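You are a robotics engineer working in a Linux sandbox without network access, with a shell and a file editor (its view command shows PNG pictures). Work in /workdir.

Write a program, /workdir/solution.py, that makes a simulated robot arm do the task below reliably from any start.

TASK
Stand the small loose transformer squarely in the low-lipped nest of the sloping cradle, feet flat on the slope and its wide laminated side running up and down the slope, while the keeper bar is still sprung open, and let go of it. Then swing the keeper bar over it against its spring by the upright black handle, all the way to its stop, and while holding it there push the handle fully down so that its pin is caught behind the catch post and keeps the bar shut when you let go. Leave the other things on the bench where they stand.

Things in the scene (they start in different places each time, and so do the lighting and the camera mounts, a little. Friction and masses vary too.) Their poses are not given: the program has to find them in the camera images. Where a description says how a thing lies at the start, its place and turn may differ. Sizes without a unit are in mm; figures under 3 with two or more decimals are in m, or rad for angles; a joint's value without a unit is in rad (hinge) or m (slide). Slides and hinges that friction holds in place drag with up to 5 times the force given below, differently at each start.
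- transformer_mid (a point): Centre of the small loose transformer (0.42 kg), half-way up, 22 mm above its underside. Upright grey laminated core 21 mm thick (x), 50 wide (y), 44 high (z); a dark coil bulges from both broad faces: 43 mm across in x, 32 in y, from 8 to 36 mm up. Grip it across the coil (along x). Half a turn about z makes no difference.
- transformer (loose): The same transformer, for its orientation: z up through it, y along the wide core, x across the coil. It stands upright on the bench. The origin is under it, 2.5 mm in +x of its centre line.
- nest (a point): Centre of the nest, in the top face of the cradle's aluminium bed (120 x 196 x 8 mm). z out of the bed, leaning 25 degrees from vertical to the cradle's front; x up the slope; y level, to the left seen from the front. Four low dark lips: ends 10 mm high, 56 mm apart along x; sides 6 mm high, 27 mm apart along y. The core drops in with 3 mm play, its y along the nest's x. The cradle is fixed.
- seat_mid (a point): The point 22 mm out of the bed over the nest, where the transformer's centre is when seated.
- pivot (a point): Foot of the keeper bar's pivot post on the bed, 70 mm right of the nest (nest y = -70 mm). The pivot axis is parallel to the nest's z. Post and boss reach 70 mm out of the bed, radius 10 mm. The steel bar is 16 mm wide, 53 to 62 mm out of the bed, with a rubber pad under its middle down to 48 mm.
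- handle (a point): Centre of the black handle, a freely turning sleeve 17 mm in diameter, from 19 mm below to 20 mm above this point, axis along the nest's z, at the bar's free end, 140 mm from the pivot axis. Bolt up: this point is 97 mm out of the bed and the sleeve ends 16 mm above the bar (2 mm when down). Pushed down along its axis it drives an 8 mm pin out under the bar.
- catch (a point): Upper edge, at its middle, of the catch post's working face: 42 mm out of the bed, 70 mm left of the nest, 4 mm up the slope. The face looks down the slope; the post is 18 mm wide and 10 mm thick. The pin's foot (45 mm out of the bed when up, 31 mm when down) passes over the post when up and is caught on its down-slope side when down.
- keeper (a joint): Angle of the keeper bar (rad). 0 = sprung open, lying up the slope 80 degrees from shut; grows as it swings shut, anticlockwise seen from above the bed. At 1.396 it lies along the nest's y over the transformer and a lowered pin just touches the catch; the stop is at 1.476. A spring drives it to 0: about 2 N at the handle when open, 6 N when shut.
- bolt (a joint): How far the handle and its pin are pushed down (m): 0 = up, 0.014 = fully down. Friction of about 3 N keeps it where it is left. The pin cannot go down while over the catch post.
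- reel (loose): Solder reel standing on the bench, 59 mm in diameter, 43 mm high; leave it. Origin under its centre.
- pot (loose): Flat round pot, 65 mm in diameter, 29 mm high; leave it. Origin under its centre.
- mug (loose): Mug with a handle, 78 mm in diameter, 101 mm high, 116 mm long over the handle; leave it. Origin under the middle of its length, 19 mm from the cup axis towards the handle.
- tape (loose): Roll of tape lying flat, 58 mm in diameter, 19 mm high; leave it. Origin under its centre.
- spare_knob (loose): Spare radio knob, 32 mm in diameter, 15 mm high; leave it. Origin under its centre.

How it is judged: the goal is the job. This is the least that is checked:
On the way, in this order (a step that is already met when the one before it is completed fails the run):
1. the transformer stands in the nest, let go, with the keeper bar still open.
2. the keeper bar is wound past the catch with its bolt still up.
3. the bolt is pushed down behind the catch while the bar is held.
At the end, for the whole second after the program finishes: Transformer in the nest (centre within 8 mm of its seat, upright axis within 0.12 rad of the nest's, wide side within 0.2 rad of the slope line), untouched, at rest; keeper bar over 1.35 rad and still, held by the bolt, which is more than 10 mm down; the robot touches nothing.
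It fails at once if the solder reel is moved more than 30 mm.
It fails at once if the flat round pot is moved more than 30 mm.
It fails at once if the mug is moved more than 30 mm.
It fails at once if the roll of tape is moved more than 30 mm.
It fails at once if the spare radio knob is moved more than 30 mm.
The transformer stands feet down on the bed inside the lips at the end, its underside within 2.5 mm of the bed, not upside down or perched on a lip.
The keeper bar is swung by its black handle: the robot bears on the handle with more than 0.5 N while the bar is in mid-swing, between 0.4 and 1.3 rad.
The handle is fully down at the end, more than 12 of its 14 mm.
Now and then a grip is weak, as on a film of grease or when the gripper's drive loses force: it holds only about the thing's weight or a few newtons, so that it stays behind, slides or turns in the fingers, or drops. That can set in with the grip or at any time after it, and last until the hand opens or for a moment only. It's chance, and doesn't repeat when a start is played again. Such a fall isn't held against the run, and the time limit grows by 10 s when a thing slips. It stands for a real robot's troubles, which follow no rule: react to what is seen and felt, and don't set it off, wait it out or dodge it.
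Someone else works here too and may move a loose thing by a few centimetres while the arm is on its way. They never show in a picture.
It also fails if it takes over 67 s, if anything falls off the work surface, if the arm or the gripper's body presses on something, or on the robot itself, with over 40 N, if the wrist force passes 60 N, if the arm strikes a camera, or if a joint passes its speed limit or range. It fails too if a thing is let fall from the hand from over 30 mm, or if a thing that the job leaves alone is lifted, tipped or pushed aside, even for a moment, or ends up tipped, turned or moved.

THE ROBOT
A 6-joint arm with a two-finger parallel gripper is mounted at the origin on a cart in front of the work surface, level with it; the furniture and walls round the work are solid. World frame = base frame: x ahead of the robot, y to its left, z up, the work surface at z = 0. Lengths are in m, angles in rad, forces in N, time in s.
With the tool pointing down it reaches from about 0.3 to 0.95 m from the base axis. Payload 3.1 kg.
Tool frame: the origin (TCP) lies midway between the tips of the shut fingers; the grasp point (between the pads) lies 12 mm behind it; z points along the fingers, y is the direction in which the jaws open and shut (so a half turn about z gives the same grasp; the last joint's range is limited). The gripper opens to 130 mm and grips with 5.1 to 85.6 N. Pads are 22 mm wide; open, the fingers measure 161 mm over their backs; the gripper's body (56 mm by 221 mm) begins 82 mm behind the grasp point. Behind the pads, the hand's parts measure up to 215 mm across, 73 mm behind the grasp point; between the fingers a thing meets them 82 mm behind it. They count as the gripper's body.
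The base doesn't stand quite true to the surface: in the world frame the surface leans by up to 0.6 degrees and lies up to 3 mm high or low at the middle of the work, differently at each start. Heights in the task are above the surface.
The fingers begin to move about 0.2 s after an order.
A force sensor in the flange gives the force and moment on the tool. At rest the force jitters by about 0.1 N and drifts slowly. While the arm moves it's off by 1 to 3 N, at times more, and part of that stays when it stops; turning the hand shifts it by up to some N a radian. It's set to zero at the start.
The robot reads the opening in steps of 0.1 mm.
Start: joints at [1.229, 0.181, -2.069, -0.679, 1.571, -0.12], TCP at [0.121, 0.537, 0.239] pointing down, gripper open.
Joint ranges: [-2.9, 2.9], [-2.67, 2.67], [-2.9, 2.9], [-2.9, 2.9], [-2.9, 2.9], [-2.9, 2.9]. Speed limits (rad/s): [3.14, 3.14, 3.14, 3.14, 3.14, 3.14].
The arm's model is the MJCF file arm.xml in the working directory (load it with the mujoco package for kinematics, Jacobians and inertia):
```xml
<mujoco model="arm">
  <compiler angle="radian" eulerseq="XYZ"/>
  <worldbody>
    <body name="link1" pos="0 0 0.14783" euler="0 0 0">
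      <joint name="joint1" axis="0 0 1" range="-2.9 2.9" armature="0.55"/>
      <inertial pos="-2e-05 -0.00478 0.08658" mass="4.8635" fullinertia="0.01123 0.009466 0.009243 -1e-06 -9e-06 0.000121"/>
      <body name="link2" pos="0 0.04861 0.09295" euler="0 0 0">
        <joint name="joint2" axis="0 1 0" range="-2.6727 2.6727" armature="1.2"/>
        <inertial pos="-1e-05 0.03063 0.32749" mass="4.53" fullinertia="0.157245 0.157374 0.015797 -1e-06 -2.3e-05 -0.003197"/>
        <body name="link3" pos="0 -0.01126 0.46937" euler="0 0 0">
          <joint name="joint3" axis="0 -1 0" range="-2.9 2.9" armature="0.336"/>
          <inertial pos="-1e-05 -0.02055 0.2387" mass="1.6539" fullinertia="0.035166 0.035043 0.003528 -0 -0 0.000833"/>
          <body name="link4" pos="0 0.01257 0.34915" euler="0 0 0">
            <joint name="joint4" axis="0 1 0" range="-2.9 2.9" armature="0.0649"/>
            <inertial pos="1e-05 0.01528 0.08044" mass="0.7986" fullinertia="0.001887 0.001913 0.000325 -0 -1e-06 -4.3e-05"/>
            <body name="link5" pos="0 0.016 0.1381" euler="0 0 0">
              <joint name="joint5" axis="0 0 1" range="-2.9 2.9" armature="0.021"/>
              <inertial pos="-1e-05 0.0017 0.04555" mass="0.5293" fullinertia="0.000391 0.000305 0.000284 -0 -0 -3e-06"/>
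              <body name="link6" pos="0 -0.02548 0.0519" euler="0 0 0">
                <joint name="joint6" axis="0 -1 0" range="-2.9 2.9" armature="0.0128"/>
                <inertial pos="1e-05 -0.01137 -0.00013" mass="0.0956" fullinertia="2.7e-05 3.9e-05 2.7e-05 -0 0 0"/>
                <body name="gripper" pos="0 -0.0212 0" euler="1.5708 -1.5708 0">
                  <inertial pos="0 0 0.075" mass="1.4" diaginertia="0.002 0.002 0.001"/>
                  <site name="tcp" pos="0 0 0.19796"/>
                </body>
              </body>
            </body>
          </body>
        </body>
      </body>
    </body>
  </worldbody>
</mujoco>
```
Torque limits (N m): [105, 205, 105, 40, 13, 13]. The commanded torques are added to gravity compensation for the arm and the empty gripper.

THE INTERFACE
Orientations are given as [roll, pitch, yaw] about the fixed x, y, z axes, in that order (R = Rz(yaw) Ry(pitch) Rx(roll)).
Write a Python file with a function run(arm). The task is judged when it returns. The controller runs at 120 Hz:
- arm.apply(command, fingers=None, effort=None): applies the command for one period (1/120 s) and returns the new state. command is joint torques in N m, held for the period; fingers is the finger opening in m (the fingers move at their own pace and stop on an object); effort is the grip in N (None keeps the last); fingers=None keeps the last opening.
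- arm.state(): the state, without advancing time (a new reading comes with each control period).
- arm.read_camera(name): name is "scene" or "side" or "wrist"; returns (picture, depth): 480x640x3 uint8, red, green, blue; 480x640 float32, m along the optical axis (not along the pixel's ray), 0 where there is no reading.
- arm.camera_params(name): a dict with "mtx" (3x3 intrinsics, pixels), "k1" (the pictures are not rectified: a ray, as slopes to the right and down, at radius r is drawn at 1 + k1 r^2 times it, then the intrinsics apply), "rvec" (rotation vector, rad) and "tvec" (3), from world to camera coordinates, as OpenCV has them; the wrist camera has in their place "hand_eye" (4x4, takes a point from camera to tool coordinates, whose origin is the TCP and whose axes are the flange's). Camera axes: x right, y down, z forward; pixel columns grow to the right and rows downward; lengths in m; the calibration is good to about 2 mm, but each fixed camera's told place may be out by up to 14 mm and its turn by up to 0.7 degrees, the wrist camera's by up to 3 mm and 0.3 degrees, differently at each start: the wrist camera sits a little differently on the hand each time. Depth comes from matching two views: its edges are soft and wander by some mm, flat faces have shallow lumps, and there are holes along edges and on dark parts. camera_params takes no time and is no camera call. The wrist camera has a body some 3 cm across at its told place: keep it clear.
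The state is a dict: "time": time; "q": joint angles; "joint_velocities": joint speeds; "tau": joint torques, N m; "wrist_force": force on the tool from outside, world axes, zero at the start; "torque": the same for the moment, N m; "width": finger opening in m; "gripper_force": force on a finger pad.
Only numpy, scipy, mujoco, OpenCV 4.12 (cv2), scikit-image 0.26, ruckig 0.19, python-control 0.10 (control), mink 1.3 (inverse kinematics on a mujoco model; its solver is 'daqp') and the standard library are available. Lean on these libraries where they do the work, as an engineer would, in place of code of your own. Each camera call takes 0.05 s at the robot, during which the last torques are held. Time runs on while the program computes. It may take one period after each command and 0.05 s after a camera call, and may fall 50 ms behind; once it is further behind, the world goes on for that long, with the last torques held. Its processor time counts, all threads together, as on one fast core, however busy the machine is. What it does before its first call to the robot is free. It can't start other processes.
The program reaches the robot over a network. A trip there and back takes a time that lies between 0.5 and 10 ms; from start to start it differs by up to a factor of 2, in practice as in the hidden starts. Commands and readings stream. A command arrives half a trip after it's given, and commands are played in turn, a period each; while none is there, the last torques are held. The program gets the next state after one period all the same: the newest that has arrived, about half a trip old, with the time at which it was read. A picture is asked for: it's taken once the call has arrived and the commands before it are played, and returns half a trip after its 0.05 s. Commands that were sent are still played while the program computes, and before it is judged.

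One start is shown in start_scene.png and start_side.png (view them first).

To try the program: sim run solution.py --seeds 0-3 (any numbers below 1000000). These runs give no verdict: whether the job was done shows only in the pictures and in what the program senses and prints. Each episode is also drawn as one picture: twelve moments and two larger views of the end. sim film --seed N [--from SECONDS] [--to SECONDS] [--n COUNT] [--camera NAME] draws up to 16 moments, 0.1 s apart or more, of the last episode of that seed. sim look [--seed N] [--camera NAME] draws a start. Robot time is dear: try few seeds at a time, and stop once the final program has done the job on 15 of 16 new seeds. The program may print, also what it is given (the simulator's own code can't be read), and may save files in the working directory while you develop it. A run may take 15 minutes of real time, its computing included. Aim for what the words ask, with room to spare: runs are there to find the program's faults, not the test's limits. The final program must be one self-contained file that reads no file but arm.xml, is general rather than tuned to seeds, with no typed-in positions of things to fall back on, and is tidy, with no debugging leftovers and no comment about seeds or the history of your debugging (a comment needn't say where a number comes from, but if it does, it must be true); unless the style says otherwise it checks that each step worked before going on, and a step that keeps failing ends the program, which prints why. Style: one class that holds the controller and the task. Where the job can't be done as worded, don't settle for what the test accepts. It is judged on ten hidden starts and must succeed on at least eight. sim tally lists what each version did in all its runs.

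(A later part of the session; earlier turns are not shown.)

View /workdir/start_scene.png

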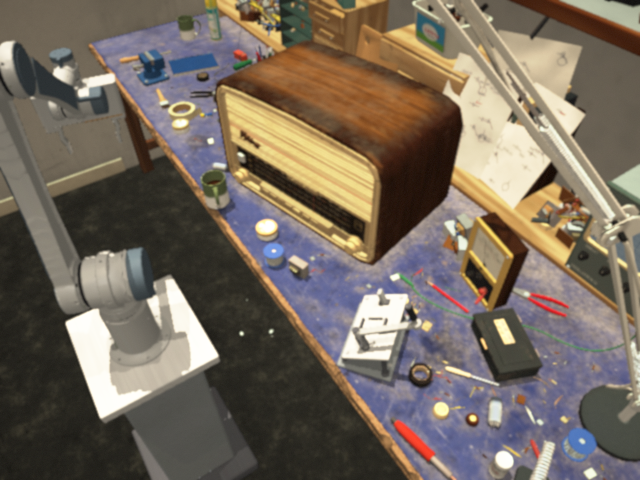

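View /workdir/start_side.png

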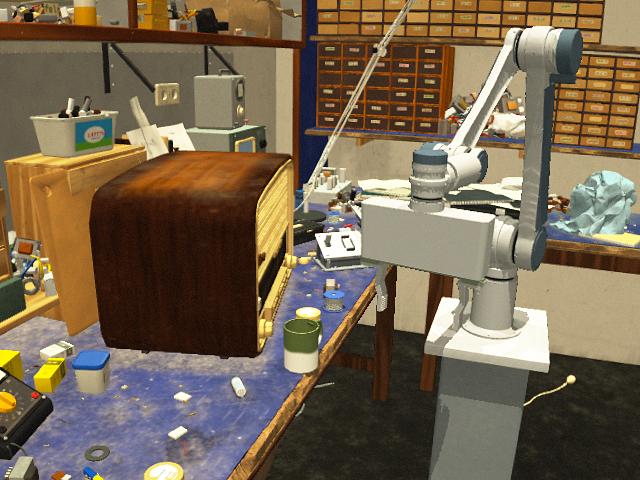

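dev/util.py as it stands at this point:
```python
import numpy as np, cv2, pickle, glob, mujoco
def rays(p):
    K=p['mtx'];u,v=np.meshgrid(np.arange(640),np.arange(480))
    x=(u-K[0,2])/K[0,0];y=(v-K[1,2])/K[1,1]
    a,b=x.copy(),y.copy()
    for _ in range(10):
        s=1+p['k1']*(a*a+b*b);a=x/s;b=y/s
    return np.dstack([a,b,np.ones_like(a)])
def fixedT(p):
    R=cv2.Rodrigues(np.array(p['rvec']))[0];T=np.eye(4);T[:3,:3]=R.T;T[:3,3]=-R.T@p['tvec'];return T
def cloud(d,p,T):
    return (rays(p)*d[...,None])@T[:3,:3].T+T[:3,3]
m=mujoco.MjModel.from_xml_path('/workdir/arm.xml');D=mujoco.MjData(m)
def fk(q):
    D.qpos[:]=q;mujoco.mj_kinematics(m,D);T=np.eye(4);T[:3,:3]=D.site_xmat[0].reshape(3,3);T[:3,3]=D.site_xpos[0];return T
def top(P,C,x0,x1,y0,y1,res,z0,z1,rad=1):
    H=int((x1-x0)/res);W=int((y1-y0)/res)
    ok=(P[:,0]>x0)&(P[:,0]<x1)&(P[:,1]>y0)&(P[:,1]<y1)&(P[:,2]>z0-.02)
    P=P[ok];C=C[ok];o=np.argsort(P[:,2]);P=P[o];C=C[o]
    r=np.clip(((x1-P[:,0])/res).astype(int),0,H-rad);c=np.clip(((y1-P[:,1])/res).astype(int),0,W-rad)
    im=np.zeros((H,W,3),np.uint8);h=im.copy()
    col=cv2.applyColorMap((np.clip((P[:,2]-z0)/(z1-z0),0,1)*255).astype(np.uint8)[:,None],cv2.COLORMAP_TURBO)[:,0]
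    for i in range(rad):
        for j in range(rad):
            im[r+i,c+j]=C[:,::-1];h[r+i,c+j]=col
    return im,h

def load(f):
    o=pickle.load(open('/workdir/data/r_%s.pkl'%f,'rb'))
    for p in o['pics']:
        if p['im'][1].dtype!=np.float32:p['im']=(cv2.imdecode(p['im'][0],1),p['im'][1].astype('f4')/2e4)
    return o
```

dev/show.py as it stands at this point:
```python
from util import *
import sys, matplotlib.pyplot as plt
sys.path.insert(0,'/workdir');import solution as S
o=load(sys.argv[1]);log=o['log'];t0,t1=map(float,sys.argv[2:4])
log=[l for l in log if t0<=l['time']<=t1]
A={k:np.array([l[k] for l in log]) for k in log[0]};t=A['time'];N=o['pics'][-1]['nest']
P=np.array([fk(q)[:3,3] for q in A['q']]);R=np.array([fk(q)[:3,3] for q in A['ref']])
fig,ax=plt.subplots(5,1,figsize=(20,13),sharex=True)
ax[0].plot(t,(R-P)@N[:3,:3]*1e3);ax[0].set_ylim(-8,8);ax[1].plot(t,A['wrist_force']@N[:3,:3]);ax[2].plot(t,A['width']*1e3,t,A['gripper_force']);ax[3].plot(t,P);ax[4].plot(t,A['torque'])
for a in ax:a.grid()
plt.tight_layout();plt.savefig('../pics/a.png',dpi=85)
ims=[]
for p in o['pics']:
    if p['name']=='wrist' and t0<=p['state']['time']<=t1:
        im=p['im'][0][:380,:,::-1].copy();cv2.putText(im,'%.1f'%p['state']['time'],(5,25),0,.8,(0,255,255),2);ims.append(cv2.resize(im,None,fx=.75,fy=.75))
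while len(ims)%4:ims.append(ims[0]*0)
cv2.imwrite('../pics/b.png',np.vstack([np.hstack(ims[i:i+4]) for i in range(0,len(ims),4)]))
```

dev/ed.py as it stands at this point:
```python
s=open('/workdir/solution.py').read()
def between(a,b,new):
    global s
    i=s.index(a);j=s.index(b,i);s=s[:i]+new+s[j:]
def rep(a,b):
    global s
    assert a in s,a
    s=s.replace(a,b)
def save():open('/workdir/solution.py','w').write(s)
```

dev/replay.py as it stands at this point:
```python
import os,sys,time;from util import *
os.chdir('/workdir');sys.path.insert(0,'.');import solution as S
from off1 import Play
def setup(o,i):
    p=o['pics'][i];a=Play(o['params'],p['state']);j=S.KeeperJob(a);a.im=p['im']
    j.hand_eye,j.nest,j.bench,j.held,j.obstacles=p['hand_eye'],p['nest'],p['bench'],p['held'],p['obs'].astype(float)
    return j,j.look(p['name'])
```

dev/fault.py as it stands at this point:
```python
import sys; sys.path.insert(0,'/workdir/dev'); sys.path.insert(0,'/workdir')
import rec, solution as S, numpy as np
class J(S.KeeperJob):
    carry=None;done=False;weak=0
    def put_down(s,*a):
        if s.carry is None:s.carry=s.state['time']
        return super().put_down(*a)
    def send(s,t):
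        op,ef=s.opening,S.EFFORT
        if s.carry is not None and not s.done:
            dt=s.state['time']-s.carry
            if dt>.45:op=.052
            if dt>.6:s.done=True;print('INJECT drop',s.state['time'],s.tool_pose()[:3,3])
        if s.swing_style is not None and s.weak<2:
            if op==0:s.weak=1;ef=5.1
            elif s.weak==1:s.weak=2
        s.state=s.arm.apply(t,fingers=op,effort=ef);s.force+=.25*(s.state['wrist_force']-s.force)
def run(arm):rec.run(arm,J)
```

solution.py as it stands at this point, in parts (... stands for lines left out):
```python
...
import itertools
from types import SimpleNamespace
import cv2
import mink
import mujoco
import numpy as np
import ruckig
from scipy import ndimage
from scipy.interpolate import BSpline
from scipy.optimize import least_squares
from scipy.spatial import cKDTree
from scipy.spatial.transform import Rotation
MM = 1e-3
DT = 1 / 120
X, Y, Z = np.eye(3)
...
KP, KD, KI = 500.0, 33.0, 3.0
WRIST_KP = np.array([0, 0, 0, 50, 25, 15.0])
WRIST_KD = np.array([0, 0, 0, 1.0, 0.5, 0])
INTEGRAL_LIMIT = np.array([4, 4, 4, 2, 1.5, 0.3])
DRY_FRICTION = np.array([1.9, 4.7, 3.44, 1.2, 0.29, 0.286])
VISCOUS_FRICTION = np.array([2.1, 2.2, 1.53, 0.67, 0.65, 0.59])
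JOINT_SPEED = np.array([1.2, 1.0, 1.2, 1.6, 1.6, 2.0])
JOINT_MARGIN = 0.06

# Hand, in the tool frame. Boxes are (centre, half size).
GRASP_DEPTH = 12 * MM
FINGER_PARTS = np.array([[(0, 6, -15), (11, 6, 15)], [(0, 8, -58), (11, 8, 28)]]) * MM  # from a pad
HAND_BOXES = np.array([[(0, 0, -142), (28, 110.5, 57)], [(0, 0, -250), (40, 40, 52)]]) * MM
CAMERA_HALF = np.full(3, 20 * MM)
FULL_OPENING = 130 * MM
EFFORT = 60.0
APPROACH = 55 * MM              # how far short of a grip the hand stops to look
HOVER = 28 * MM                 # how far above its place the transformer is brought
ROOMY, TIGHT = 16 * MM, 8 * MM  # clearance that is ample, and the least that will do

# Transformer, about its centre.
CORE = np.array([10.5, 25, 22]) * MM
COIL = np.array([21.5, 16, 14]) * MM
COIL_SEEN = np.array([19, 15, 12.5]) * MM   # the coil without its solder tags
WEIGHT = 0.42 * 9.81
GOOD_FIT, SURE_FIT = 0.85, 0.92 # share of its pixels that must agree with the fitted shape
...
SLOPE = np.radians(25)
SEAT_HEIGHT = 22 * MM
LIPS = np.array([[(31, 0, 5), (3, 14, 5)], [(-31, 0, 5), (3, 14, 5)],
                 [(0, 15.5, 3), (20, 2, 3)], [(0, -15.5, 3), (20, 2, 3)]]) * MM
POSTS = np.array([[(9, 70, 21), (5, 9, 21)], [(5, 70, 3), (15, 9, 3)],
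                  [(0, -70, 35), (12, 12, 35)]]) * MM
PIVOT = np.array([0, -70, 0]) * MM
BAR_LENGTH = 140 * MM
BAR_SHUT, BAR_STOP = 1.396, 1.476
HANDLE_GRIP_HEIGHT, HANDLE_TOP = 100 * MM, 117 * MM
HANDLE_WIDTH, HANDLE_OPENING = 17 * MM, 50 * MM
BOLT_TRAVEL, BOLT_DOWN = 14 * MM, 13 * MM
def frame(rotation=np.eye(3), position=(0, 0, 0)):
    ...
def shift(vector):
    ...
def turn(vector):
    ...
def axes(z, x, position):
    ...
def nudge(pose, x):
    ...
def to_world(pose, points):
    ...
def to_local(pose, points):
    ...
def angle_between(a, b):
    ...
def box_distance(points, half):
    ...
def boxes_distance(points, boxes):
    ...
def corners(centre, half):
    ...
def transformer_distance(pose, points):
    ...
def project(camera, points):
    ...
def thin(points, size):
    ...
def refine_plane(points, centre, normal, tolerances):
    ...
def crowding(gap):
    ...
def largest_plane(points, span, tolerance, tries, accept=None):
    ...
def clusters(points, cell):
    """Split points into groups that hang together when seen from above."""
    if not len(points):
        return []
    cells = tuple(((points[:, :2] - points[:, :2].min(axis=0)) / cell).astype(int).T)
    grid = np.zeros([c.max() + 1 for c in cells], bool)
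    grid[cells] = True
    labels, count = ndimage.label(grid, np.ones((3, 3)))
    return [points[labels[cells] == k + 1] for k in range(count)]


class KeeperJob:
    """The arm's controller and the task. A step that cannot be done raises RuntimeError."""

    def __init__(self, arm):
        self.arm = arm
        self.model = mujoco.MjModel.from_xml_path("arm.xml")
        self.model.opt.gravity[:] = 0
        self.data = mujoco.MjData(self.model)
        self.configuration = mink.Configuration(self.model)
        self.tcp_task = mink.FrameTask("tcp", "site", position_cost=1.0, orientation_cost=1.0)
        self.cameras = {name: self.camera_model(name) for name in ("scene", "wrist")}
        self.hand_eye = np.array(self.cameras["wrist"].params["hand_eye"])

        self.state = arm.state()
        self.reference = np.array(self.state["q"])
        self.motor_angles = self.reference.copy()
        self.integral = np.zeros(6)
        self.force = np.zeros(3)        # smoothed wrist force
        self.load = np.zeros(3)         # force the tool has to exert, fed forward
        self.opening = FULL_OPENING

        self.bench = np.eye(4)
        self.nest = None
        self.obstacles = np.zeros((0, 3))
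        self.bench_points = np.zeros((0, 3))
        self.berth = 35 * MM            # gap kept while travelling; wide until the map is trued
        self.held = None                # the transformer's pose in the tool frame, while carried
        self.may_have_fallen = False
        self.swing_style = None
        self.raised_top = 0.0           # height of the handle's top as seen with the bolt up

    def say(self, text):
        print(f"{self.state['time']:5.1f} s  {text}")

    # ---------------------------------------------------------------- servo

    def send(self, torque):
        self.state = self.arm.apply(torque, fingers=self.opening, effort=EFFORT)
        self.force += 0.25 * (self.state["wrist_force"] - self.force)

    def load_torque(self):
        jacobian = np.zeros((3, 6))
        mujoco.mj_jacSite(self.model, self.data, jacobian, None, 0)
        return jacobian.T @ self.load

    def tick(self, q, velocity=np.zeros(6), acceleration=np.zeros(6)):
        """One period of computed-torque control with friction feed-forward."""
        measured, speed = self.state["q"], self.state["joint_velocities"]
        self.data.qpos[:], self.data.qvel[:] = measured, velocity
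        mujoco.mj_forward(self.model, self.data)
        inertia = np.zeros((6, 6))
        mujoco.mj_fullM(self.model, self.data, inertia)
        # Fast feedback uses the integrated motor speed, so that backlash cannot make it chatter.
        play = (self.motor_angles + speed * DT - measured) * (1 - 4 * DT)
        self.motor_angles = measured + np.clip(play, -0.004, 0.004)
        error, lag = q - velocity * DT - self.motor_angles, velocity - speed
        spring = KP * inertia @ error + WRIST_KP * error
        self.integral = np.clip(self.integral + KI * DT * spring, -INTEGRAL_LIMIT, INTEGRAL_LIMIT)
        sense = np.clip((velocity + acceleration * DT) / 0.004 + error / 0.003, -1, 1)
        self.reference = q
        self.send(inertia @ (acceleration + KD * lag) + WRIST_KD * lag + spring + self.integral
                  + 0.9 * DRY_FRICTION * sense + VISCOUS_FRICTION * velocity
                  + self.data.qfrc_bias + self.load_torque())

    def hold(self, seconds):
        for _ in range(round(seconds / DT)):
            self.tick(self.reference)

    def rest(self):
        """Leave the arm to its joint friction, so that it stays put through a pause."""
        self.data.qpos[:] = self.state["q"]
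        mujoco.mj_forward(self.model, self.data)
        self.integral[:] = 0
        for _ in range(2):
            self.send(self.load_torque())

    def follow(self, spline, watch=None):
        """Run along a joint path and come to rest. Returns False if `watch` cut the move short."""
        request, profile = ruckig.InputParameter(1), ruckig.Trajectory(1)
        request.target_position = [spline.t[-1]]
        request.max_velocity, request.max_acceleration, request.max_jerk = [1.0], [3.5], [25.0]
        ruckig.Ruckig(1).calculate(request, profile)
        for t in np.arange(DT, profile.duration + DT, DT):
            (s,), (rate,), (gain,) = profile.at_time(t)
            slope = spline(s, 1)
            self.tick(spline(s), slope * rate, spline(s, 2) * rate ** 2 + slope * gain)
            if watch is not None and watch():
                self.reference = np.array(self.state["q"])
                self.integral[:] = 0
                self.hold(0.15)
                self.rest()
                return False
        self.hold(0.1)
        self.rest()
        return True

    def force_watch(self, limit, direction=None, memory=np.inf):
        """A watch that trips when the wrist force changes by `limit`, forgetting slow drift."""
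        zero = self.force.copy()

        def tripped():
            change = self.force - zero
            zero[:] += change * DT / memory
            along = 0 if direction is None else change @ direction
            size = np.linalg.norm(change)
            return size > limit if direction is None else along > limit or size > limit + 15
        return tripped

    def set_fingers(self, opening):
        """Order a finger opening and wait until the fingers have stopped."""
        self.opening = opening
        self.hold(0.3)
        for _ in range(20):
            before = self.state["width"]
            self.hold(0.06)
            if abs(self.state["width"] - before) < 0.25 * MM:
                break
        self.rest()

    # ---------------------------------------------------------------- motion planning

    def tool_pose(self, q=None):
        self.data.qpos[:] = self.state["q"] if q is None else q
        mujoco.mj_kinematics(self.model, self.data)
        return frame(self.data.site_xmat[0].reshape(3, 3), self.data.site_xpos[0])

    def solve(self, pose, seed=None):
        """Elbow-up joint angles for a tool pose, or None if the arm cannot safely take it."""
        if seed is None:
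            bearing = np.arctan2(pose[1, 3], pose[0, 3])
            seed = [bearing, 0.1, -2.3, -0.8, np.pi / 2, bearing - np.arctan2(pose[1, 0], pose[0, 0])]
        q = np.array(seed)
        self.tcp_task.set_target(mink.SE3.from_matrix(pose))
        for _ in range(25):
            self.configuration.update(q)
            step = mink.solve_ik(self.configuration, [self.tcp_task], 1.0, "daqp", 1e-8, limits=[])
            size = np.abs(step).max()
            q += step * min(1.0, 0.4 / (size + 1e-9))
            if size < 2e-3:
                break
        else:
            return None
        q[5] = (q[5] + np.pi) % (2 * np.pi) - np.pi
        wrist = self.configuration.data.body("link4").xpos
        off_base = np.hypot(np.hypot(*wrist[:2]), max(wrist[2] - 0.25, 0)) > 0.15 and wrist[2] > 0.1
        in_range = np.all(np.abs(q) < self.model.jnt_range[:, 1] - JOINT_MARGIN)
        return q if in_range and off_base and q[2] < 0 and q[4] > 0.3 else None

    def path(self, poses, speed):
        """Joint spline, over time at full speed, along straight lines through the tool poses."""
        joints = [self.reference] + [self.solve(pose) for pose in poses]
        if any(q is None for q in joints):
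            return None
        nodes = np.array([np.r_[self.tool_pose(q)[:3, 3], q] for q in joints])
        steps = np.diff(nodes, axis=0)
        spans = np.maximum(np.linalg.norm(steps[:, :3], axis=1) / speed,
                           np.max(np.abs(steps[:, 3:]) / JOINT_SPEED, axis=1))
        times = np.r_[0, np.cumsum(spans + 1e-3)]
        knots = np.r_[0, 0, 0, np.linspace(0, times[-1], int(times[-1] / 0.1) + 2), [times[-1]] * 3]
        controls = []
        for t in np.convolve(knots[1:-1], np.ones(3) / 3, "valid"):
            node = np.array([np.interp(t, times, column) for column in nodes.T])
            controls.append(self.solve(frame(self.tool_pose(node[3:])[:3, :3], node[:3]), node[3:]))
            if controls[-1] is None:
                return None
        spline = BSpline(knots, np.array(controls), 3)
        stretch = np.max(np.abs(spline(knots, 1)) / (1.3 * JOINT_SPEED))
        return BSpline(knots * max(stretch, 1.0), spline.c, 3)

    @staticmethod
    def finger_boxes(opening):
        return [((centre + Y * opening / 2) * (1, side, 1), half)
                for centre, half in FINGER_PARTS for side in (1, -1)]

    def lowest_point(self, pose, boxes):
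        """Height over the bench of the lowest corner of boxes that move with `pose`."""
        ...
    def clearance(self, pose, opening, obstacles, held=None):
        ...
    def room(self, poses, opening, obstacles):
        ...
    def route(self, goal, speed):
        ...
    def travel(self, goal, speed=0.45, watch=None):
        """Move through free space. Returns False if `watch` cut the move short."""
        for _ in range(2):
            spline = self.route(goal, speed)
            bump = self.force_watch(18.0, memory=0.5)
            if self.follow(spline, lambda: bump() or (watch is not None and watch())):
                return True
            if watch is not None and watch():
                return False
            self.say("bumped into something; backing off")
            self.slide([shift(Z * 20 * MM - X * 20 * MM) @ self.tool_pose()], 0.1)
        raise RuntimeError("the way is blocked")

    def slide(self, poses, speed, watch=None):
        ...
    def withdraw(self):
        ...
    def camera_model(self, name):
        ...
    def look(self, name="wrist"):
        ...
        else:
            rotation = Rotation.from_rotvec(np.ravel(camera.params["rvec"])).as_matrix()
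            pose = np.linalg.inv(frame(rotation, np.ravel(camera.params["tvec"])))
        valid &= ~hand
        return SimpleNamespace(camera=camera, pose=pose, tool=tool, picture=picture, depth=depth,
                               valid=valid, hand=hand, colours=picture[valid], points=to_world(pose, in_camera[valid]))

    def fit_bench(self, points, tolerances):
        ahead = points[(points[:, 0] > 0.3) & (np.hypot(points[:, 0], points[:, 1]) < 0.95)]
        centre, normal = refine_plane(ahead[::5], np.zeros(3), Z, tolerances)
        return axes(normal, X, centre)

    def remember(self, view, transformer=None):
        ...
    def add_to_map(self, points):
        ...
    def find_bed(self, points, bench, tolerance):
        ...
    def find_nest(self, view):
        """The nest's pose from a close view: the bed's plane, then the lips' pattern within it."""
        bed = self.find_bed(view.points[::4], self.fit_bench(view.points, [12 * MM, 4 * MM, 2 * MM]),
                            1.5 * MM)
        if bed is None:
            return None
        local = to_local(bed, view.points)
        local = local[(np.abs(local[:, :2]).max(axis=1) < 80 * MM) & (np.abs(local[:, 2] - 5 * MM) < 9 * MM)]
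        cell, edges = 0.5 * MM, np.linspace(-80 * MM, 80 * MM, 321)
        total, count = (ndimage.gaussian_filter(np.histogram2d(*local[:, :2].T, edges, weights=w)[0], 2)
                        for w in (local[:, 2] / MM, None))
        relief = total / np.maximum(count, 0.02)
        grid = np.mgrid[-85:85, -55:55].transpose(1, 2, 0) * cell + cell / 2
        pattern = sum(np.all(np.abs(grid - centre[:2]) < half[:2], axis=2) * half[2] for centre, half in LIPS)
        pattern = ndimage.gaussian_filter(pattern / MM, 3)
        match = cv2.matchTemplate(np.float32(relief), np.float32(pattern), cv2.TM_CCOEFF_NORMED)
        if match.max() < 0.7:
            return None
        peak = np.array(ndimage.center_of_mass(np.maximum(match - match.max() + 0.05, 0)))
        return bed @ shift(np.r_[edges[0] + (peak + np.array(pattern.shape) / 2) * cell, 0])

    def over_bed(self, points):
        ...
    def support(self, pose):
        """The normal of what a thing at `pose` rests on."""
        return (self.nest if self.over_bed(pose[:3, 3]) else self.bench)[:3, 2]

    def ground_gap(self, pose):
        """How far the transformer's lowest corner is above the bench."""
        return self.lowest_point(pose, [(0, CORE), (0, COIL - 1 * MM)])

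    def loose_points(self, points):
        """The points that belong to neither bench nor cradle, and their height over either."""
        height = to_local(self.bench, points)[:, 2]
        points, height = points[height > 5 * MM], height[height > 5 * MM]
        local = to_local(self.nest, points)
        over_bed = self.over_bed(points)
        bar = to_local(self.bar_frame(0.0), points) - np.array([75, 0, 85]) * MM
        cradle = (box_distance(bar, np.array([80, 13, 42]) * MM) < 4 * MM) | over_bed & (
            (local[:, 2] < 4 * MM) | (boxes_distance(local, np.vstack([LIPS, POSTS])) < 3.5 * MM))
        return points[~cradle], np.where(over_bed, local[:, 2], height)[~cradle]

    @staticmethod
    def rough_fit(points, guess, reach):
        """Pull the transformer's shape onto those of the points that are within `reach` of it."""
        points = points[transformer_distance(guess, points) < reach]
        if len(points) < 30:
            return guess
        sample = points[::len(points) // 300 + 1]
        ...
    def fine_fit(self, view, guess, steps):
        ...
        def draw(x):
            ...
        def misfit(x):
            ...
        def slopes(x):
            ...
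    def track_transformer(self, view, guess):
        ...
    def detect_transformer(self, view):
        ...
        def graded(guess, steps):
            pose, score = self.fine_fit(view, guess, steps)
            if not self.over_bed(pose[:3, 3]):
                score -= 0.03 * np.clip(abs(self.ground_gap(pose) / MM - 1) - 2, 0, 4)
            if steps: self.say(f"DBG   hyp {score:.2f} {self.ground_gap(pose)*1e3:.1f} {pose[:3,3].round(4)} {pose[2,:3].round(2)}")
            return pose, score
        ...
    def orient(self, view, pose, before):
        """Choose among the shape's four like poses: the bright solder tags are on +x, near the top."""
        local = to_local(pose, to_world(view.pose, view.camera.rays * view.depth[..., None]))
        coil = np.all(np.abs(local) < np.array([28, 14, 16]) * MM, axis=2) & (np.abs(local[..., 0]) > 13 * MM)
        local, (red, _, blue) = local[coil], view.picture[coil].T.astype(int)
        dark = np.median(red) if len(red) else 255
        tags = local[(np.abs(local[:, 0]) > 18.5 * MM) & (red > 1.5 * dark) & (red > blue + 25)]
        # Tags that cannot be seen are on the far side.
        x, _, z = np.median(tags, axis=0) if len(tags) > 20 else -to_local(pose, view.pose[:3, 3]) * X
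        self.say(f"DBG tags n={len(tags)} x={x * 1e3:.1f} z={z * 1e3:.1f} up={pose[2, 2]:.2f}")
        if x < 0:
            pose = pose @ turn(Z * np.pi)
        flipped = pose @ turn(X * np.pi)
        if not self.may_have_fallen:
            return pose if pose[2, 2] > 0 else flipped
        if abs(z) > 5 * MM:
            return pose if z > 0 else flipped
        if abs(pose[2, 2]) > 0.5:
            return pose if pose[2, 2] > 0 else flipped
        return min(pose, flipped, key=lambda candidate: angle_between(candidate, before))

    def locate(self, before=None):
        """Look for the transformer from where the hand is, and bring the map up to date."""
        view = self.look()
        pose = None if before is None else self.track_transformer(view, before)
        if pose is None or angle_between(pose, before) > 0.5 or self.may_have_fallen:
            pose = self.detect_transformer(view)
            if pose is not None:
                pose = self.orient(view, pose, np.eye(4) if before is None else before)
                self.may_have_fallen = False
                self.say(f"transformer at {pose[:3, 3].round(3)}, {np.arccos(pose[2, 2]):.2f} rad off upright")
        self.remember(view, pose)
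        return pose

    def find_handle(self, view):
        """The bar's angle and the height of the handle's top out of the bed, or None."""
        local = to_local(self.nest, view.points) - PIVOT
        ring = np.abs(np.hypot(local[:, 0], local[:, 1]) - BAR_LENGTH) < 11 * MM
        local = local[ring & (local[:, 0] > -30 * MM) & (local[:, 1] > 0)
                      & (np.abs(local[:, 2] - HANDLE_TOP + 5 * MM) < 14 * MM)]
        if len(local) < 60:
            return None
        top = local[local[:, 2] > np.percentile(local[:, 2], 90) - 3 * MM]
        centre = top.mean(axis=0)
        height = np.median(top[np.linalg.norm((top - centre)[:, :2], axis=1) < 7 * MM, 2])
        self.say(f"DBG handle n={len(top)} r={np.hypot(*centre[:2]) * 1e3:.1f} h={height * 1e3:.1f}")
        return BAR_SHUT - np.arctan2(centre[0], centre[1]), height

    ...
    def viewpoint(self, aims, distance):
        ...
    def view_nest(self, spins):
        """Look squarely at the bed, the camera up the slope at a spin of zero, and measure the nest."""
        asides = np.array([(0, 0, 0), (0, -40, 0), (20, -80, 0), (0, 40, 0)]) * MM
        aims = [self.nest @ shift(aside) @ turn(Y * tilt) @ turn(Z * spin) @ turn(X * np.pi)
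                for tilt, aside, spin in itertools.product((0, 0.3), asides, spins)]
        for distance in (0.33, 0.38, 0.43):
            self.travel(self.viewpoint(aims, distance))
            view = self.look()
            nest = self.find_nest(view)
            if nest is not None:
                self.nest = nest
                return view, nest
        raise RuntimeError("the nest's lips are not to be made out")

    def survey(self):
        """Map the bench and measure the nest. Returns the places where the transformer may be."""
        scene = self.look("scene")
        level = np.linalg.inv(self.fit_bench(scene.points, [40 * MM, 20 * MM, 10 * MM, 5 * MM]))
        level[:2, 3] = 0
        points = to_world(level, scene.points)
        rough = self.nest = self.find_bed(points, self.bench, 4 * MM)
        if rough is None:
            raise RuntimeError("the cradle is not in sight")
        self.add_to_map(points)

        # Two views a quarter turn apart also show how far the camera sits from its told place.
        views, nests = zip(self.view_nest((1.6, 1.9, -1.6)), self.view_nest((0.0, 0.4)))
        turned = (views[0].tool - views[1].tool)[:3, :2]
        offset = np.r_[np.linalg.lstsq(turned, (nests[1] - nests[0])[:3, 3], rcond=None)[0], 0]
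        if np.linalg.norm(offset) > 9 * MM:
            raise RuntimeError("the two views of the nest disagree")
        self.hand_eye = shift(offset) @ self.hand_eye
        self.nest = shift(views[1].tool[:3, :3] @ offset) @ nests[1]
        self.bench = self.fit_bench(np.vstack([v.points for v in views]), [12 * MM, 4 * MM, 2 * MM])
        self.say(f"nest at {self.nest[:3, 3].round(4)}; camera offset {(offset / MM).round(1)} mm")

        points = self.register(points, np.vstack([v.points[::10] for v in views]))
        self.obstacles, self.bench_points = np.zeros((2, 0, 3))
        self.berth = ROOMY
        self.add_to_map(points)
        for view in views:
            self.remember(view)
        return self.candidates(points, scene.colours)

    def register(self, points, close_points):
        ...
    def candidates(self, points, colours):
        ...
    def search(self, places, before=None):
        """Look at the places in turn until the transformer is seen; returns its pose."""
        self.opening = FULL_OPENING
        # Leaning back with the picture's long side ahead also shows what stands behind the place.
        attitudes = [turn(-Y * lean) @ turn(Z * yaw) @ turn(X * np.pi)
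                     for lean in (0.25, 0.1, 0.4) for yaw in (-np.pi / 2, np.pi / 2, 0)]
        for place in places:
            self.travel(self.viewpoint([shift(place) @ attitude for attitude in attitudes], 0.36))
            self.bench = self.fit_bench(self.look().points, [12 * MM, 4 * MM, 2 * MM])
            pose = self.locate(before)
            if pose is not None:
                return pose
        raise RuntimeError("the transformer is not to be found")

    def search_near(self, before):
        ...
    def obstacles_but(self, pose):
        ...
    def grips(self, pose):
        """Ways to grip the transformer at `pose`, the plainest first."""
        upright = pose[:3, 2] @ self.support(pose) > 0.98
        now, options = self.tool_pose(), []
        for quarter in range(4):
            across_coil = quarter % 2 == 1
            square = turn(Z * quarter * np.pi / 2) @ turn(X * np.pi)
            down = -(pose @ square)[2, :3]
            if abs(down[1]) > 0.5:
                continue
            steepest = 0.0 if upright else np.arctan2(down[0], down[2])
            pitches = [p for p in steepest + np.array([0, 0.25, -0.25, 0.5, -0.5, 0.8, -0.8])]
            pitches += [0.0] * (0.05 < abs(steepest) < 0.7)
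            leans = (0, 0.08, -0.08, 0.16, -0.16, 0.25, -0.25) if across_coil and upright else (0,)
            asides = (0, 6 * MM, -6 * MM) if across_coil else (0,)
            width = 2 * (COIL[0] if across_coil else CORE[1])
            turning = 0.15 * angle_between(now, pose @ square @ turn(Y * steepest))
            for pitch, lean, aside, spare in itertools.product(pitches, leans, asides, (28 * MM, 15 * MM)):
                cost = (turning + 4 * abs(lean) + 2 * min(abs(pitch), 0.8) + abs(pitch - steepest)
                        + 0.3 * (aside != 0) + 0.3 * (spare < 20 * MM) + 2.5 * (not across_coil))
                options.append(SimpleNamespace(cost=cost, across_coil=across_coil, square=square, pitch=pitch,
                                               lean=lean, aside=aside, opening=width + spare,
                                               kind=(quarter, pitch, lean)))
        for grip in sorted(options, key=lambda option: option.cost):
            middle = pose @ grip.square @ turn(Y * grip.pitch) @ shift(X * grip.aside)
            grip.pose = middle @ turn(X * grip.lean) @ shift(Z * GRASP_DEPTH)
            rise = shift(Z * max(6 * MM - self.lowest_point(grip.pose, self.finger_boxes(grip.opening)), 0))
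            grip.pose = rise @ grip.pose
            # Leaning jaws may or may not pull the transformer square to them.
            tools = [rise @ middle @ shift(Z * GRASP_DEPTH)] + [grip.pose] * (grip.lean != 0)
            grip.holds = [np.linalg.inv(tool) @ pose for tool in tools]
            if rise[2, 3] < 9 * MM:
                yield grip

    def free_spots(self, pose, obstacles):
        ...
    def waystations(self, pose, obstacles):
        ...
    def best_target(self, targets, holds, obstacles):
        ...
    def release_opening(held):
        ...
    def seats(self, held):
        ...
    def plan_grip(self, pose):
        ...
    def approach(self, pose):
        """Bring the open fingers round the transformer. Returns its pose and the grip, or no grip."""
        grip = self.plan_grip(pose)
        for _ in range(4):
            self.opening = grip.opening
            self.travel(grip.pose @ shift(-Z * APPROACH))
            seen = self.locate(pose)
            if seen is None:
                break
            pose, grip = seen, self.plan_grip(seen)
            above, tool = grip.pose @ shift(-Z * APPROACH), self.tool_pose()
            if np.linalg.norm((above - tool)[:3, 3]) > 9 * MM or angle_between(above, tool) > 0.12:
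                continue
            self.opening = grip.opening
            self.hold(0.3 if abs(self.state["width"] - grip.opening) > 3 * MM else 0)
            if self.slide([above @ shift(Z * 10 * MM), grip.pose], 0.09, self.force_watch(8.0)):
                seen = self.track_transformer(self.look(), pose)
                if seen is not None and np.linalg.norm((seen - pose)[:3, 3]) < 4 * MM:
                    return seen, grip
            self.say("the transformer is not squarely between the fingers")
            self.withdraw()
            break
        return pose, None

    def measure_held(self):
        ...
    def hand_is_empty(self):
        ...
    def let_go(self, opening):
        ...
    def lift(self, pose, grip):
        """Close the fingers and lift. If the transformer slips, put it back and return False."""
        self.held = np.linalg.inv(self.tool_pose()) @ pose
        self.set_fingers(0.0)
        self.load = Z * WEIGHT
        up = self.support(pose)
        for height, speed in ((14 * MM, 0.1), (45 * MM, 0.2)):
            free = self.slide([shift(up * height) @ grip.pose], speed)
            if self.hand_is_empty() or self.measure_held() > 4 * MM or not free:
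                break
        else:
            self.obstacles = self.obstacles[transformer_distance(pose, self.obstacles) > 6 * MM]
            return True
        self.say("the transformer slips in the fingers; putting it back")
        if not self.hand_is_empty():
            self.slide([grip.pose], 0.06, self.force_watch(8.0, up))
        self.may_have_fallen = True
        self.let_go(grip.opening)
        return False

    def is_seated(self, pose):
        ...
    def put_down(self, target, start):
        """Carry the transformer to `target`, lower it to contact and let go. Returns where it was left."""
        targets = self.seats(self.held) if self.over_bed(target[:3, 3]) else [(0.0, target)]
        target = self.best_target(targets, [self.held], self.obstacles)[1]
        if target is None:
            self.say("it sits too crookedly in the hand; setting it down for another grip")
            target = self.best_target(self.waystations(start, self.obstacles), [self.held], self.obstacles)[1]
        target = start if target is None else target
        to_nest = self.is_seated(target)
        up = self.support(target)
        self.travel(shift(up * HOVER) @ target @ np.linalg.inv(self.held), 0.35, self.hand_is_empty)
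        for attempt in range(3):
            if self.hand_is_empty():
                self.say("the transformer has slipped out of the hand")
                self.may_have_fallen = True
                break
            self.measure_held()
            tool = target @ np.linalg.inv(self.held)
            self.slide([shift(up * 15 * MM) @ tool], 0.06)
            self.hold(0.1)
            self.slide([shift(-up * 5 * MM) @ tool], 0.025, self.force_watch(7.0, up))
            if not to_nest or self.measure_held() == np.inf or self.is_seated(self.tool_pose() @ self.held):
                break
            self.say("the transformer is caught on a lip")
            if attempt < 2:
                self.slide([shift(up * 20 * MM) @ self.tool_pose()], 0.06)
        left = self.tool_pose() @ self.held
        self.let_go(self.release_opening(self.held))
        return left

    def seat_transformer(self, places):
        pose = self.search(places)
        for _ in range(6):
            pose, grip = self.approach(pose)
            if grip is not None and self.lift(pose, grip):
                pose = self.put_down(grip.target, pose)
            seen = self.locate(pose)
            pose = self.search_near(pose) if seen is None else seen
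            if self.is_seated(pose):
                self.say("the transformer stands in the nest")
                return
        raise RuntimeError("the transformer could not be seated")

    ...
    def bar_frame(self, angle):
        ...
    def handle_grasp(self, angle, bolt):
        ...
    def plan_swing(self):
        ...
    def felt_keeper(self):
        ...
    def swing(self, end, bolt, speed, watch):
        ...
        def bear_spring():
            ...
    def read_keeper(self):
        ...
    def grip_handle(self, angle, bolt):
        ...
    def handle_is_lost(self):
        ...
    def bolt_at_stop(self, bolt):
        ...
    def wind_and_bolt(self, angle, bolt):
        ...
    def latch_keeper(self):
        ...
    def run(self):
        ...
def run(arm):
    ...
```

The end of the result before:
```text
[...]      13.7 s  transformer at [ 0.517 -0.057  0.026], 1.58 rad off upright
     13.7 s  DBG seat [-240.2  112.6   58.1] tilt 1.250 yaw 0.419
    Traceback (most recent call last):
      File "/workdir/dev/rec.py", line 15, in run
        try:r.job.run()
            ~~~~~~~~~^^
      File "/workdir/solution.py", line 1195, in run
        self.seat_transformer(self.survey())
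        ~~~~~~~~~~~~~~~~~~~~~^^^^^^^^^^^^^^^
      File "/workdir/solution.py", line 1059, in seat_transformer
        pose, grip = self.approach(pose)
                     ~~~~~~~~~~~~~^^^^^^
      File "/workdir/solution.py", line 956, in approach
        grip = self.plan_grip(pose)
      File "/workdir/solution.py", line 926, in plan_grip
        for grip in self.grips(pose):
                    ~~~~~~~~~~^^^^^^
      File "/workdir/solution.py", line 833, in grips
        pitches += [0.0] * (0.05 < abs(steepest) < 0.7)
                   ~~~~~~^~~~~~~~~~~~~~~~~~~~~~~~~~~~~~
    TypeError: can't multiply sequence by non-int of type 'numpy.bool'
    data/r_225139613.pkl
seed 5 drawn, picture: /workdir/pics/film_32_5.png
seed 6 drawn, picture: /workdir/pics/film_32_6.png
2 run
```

```bash
cd /workdir; wc -l solution.py; grep -n "^    def \|^def " solution.py | awk '{print $2,$3}' | sed 's/(.*//' | sort | uniq -d; sim film --seed 5 --from 11.3 --to 12.8 --n 12 --camera side; cd dev; cat > v14.py <<'E'
from util import *
import sys
for f in sorted(glob.glob('../data/r_*')):
    if len(sys.argv)>1 and f[10:-4]<sys.argv[1]:continue
    try:o=pickle.load(open(f,'rb'))
    except Exception:continue
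    L=o['log'];t=np.array([l['time'] for l in L]);g=np.array([l['gripper_force'] for l in L]);c=np.array([l['fingers']==0 for l in L]);w=np.array([l['width'] for l in L])
    held=np.array([c[max(i-50,0):i+1].all() for i in range(len(c))]);low=held&(g<50)
    if low.any():
        e=np.flatnonzero(np.diff(np.r_[0,low,0]));print(f,[(t[a].round(2),t[b-1].round(2),g[a:b].min().round(1),(w[a:b].min()*1e3).round(1)) for a,b in zip(e[::2],e[1::2])][:6])
E
python v14.py | sed 's/np.float64//g'
```

```text
1204 solution.py
picture: /workdir/pics/part_0_5.png
../data/r_224179334.pkl [((8.49), (13.09), (46.5), (41.8))]
../data/r_224651883.pkl [((15.22), (15.27), (30.5), (49.7))]
../data/r_224716716.pkl [((20.72), (20.73), (47.0), (41.8))]
../data/r_225139613.pkl [((12.06), (12.17), (0.0), (0.4))]
../data/r_225142301.pkl [((12.02), (12.13), (0.0), (0.4))]
```

View /workdir/pics/part_0_5.png

```bash
cd /workdir/dev; python show.py 224716716 19.5 24.5; sed -n 1,135p ../solution.py | tail -5; grep -n "# ------" ../solution.py
```

View /workdir/pics/a.png

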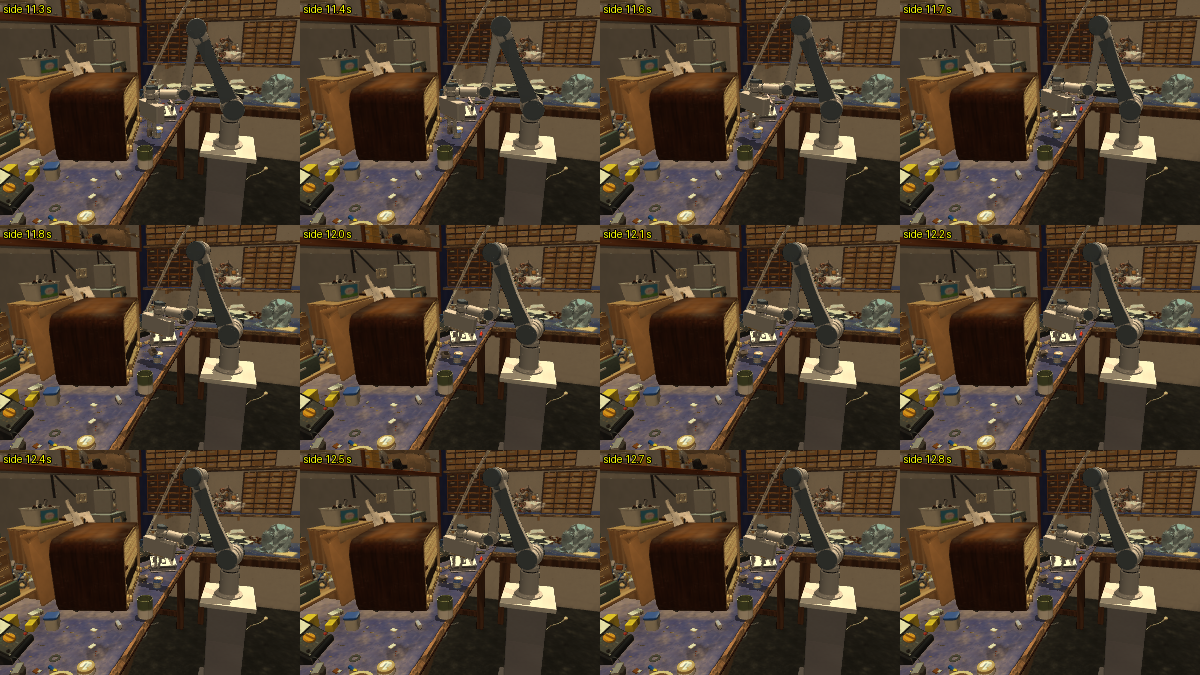

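```text


def thin(points, size):
    """Keep one point for each occupied cube of a grid."""
    keys = np.floor(points / size).astype(np.int64) @ np.array([1, 1 << 16, 1 << 32])
223:    # ---------------------------------------------------------------- servo
308:    # ---------------------------------------------------------------- motion planning
450:    # ---------------------------------------------------------------- seeing
715:    # ---------------------------------------------------------------- survey
816:    # ---------------------------------------------------------------- planning a grip
952:    # ---------------------------------------------------------------- the transformer
1069:    # ---------------------------------------------------------------- the keeper bar
```

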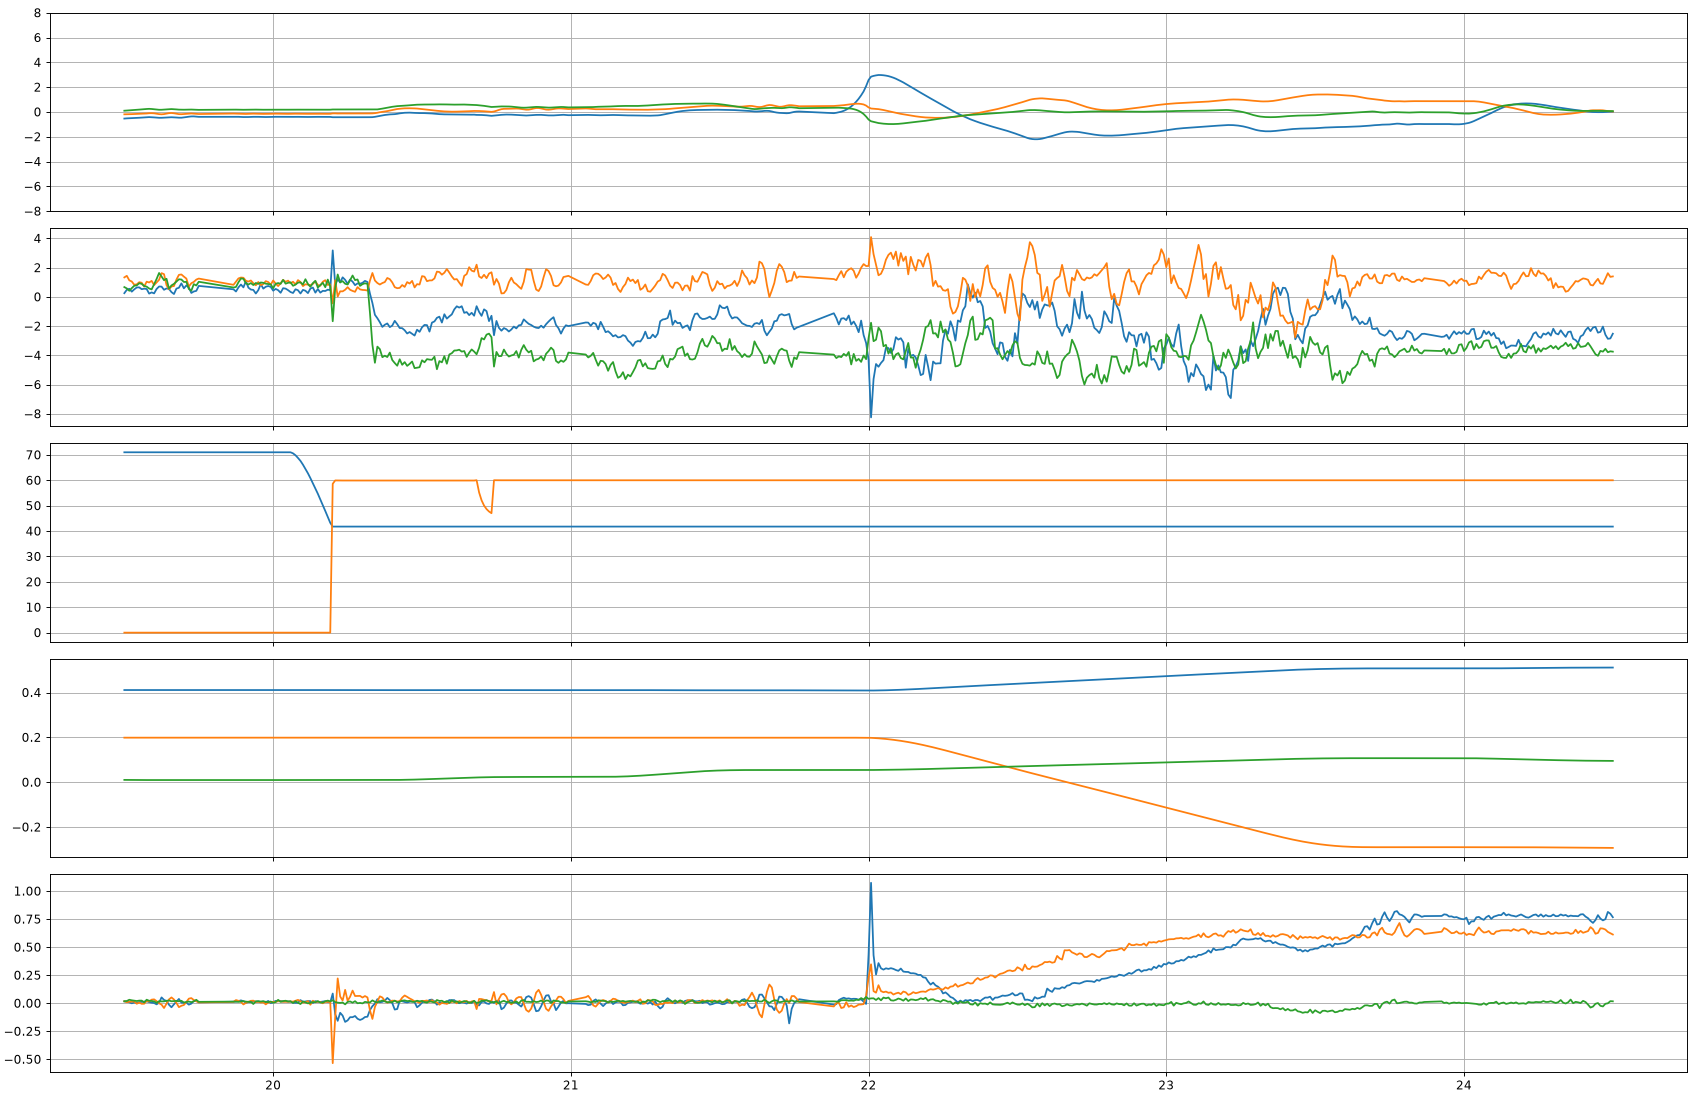

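```bash
cd /workdir/dev; python - <<'E'
from ed import *
rep('''            pitches = [p for p in steepest + np.array([0, 0.25, -0.25, 0.5, -0.5, 0.8, -0.8])]
            pitches += [0.0] * (0.05 < abs(steepest) < 0.7)
''','''            pitches = [steepest + tilt for tilt in (0, 0.25, -0.25, 0.5, -0.5, 0.75, -0.75)]
            if 0.05 < abs(steepest) < 0.7:
                pitches.append(0.0)
''')
between("        if x < 0:\n            pose = pose @ turn(Z","    def find_handle(",'''        if x < 0:
            pose = pose @ turn(Z * np.pi)
        flipped = pose @ turn(X * np.pi)
        standing = abs(pose[2, 2]) > 0.5
        if abs(z) > 5 * MM and (self.tumbled or not standing):
            return pose if z > 0 else flipped
        if standing and not self.tumbled:
            return pose if pose[2, 2] > 0 else flipped
        return min(pose, flipped, key=lambda option: angle_between(option, before) - option[:3, 2] @ before[:3, 2])

    def locate(self, view, before=None):
        """Find the transformer in a view, and bring the map up to date."""
        pose = None if before is None else self.track_transformer(view, before)
        if pose is None or self.unrest(pose) > 0:
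            pose = self.detect_transformer(view)
            if pose is not None:
                self.say(f"transformer seen at {pose[:3, 3].round(3)}")
        if pose is not None:
            pose = self.orient(view, pose, np.eye(4) if before is None else before)
        self.remember(view, pose)
        return pose

''')
rep('''            if not self.over_bed(pose[:3, 3]):
                score -= 0.03 * np.clip(abs(self.ground_gap(pose) / MM - 1) - 2, 0, 4)
''','''            score -= 0.03 * min(self.unrest(pose) / MM, 4)
''')
rep("    def loose_points(",'''    def unrest(self, pose):
        """By how much, beyond measuring error, a pose away from the cradle misses the bench."""
        return 0.0 if self.over_bed(pose[:3, 3]) else max(abs(self.ground_gap(pose) - MM) - 2.5 * MM, 0.0)

    def loose_points(''')
rep("(np.abs(local[..., 0]) > 13 * MM)\n","(np.abs(local[..., 0]) > 13 * MM)\n        coil &= ~view.hand\n")
rep('''            self.bench = self.fit_bench(self.look().points, [12 * MM, 4 * MM, 2 * MM])
            pose = self.locate(before)
''','''            view = self.look()
            self.bench = self.fit_bench(view.points)
            pose = self.locate(view, before)
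''')
rep("def fit_bench(self, points, tolerances):","@staticmethod\n    def fit_bench(points, tolerances=(12 * MM, 4 * MM, 2 * MM)):")
rep(", [12 * MM, 4 * MM, 2 * MM])",")")
rep("self.locate(pose)","self.locate(self.look(), pose)")
rep("        self.may_have_fallen = False\n        self.swing","        self.tumbled = False            # it has had a fall and may even be upside down\n        self.swing")
rep("        self.may_have_fallen = True\n        self.let_go(grip","        self.let_go(grip")
rep("                self.may_have_fallen = True\n","                self.tumbled = not carried\n")
rep("        self.travel(shift(up * HOVER)","        carried = self.travel(shift(up * HOVER)")
rep("> 6 * MM]\n            return True","> 6 * MM]\n            self.tumbled = False\n            return True")
rep("EFFORT = 60.0","EFFORT, FULL_EFFORT = 55.0, 85.0")
rep("fingers=self.opening, effort=EFFORT)\n","""fingers=self.opening, effort=self.effort)
        if self.gripping and self.state["gripper_force"] < 0.87 * self.effort:
            self.weak_time += DT
            self.effort = FULL_EFFORT   # answer a slackening grip by squeezing harder
        else:
            self.weak_time = 0.0
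""")
rep("        self.opening = FULL_OPENING\n\n        self.bench","        self.opening, self.effort = FULL_OPENING, EFFORT\n        self.gripping = False\n        self.weak_time = 0.0            # how long the pads have pressed less than ordered\n\n        self.bench")
rep("        self.opening = opening\n        self.hold(0.3)","        self.opening, self.effort, self.gripping = opening, EFFORT, False\n        self.hold(0.3)")
rep("                break\n        self.rest()\n\n    # ---------------------------------------------------------------- motion","                break\n        self.gripping = opening == 0\n        self.rest()\n\n    # ---------------------------------------------------------------- motion")
rep("or self.measure_held() > 4 * MM or not free:","or self.measure_held() > 4 * MM or self.weak_time > 0.4 or not free:")
rep("the transformer slips in the fingers; putting it back","the grip on the transformer is not firm; putting it back")
save()
E
sed -i 's/op,ef=s.opening,S.EFFORT/op,ef=s.opening,s.effort/' fault.py
cat > v15.py <<'E'
from replay import *
for f in ['225142301','225139613']:
    o=load(f);j,v=setup(o,len(o['pics'])-1);j.tumbled=True
    for k in (1,2,3):j.bench_points=np.vstack([j.bench_points,(lambda P:P[abs(P[:,2]-j.bench[2,3])<.005][::20])(setup(o,k)[1].points)])
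    T=j.locate(v);print(T.round(2));t=time.time()
    try:j.plan_grip(T)
    except RuntimeError as e:print(e)
    print(time.time()-t)
    cv2.imwrite('pics/d%s.png'%f[-1],j.arm.im[0][...,::-1])
cv2.imwrite('pics/a.png',np.hstack([cv2.imread('pics/d1.png'),cv2.imread('pics/d3.png')]))
E
python v15.py
```

View /workdir/pics/a.png

```text
 14.9 s  DBG   hyp 0.99 0.4 [ 0.5608 -0.0537  0.0217] [-0.69 -0.03  0.73]
 14.9 s  DBG   hyp 0.85 -3.5 [ 0.5607 -0.056   0.0198] [-0.67  0.74  0.02]
 14.9 s  DBG   hyp 0.66 -1.4 [ 0.5591 -0.0519  0.0217] [-0.68 -0.11 -0.73]
 14.9 s  DBG   hyp 0.68 11.9 [0.5869 0.0724 0.0379] [ 0.66 -0.74  0.07]
 14.9 s  transformer seen at [ 0.561 -0.054  0.022]
 14.9 s  DBG tags n=46 x=25.3 z=6.4 up=0.73
[[-0.51 -0.7  -0.5   0.56]
 [ 0.52 -0.71  0.47 -0.05]
 [-0.69 -0.03  0.73  0.02]
 [ 0.    0.    0.    1.  ]]
there is no room to grip the transformer
0.030497074127197266
 13.7 s  DBG   hyp 0.98 1.2 [ 0.5166 -0.057   0.0263] [-1.   -0.    0.01]
 13.7 s  DBG   hyp 0.98 1.2 [ 0.5166 -0.057   0.0263] [-1.   -0.    0.01]
 13.7 s  DBG   hyp 0.85 0.4 [ 0.5153 -0.0547  0.0259] [-1.    0.04  0.  ]
 13.7 s  DBG   hyp 0.85 0.2 [ 0.5152 -0.0546  0.0259] [-1.    0.04  0.01]
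 13.7 s  transformer seen at [ 0.517 -0.057  0.026]
 13.7 s  DBG tags n=34 x=-21.2 z=-10.1 up=0.01
[[-0.   -0.96 -0.27  0.52]
 [-0.01  0.27 -0.96 -0.06]
 [ 1.   -0.   -0.01  0.03]
 [ 0.    0.    0.    1.  ]]
there is no room to grip the transformer
0.029811859130859375
```

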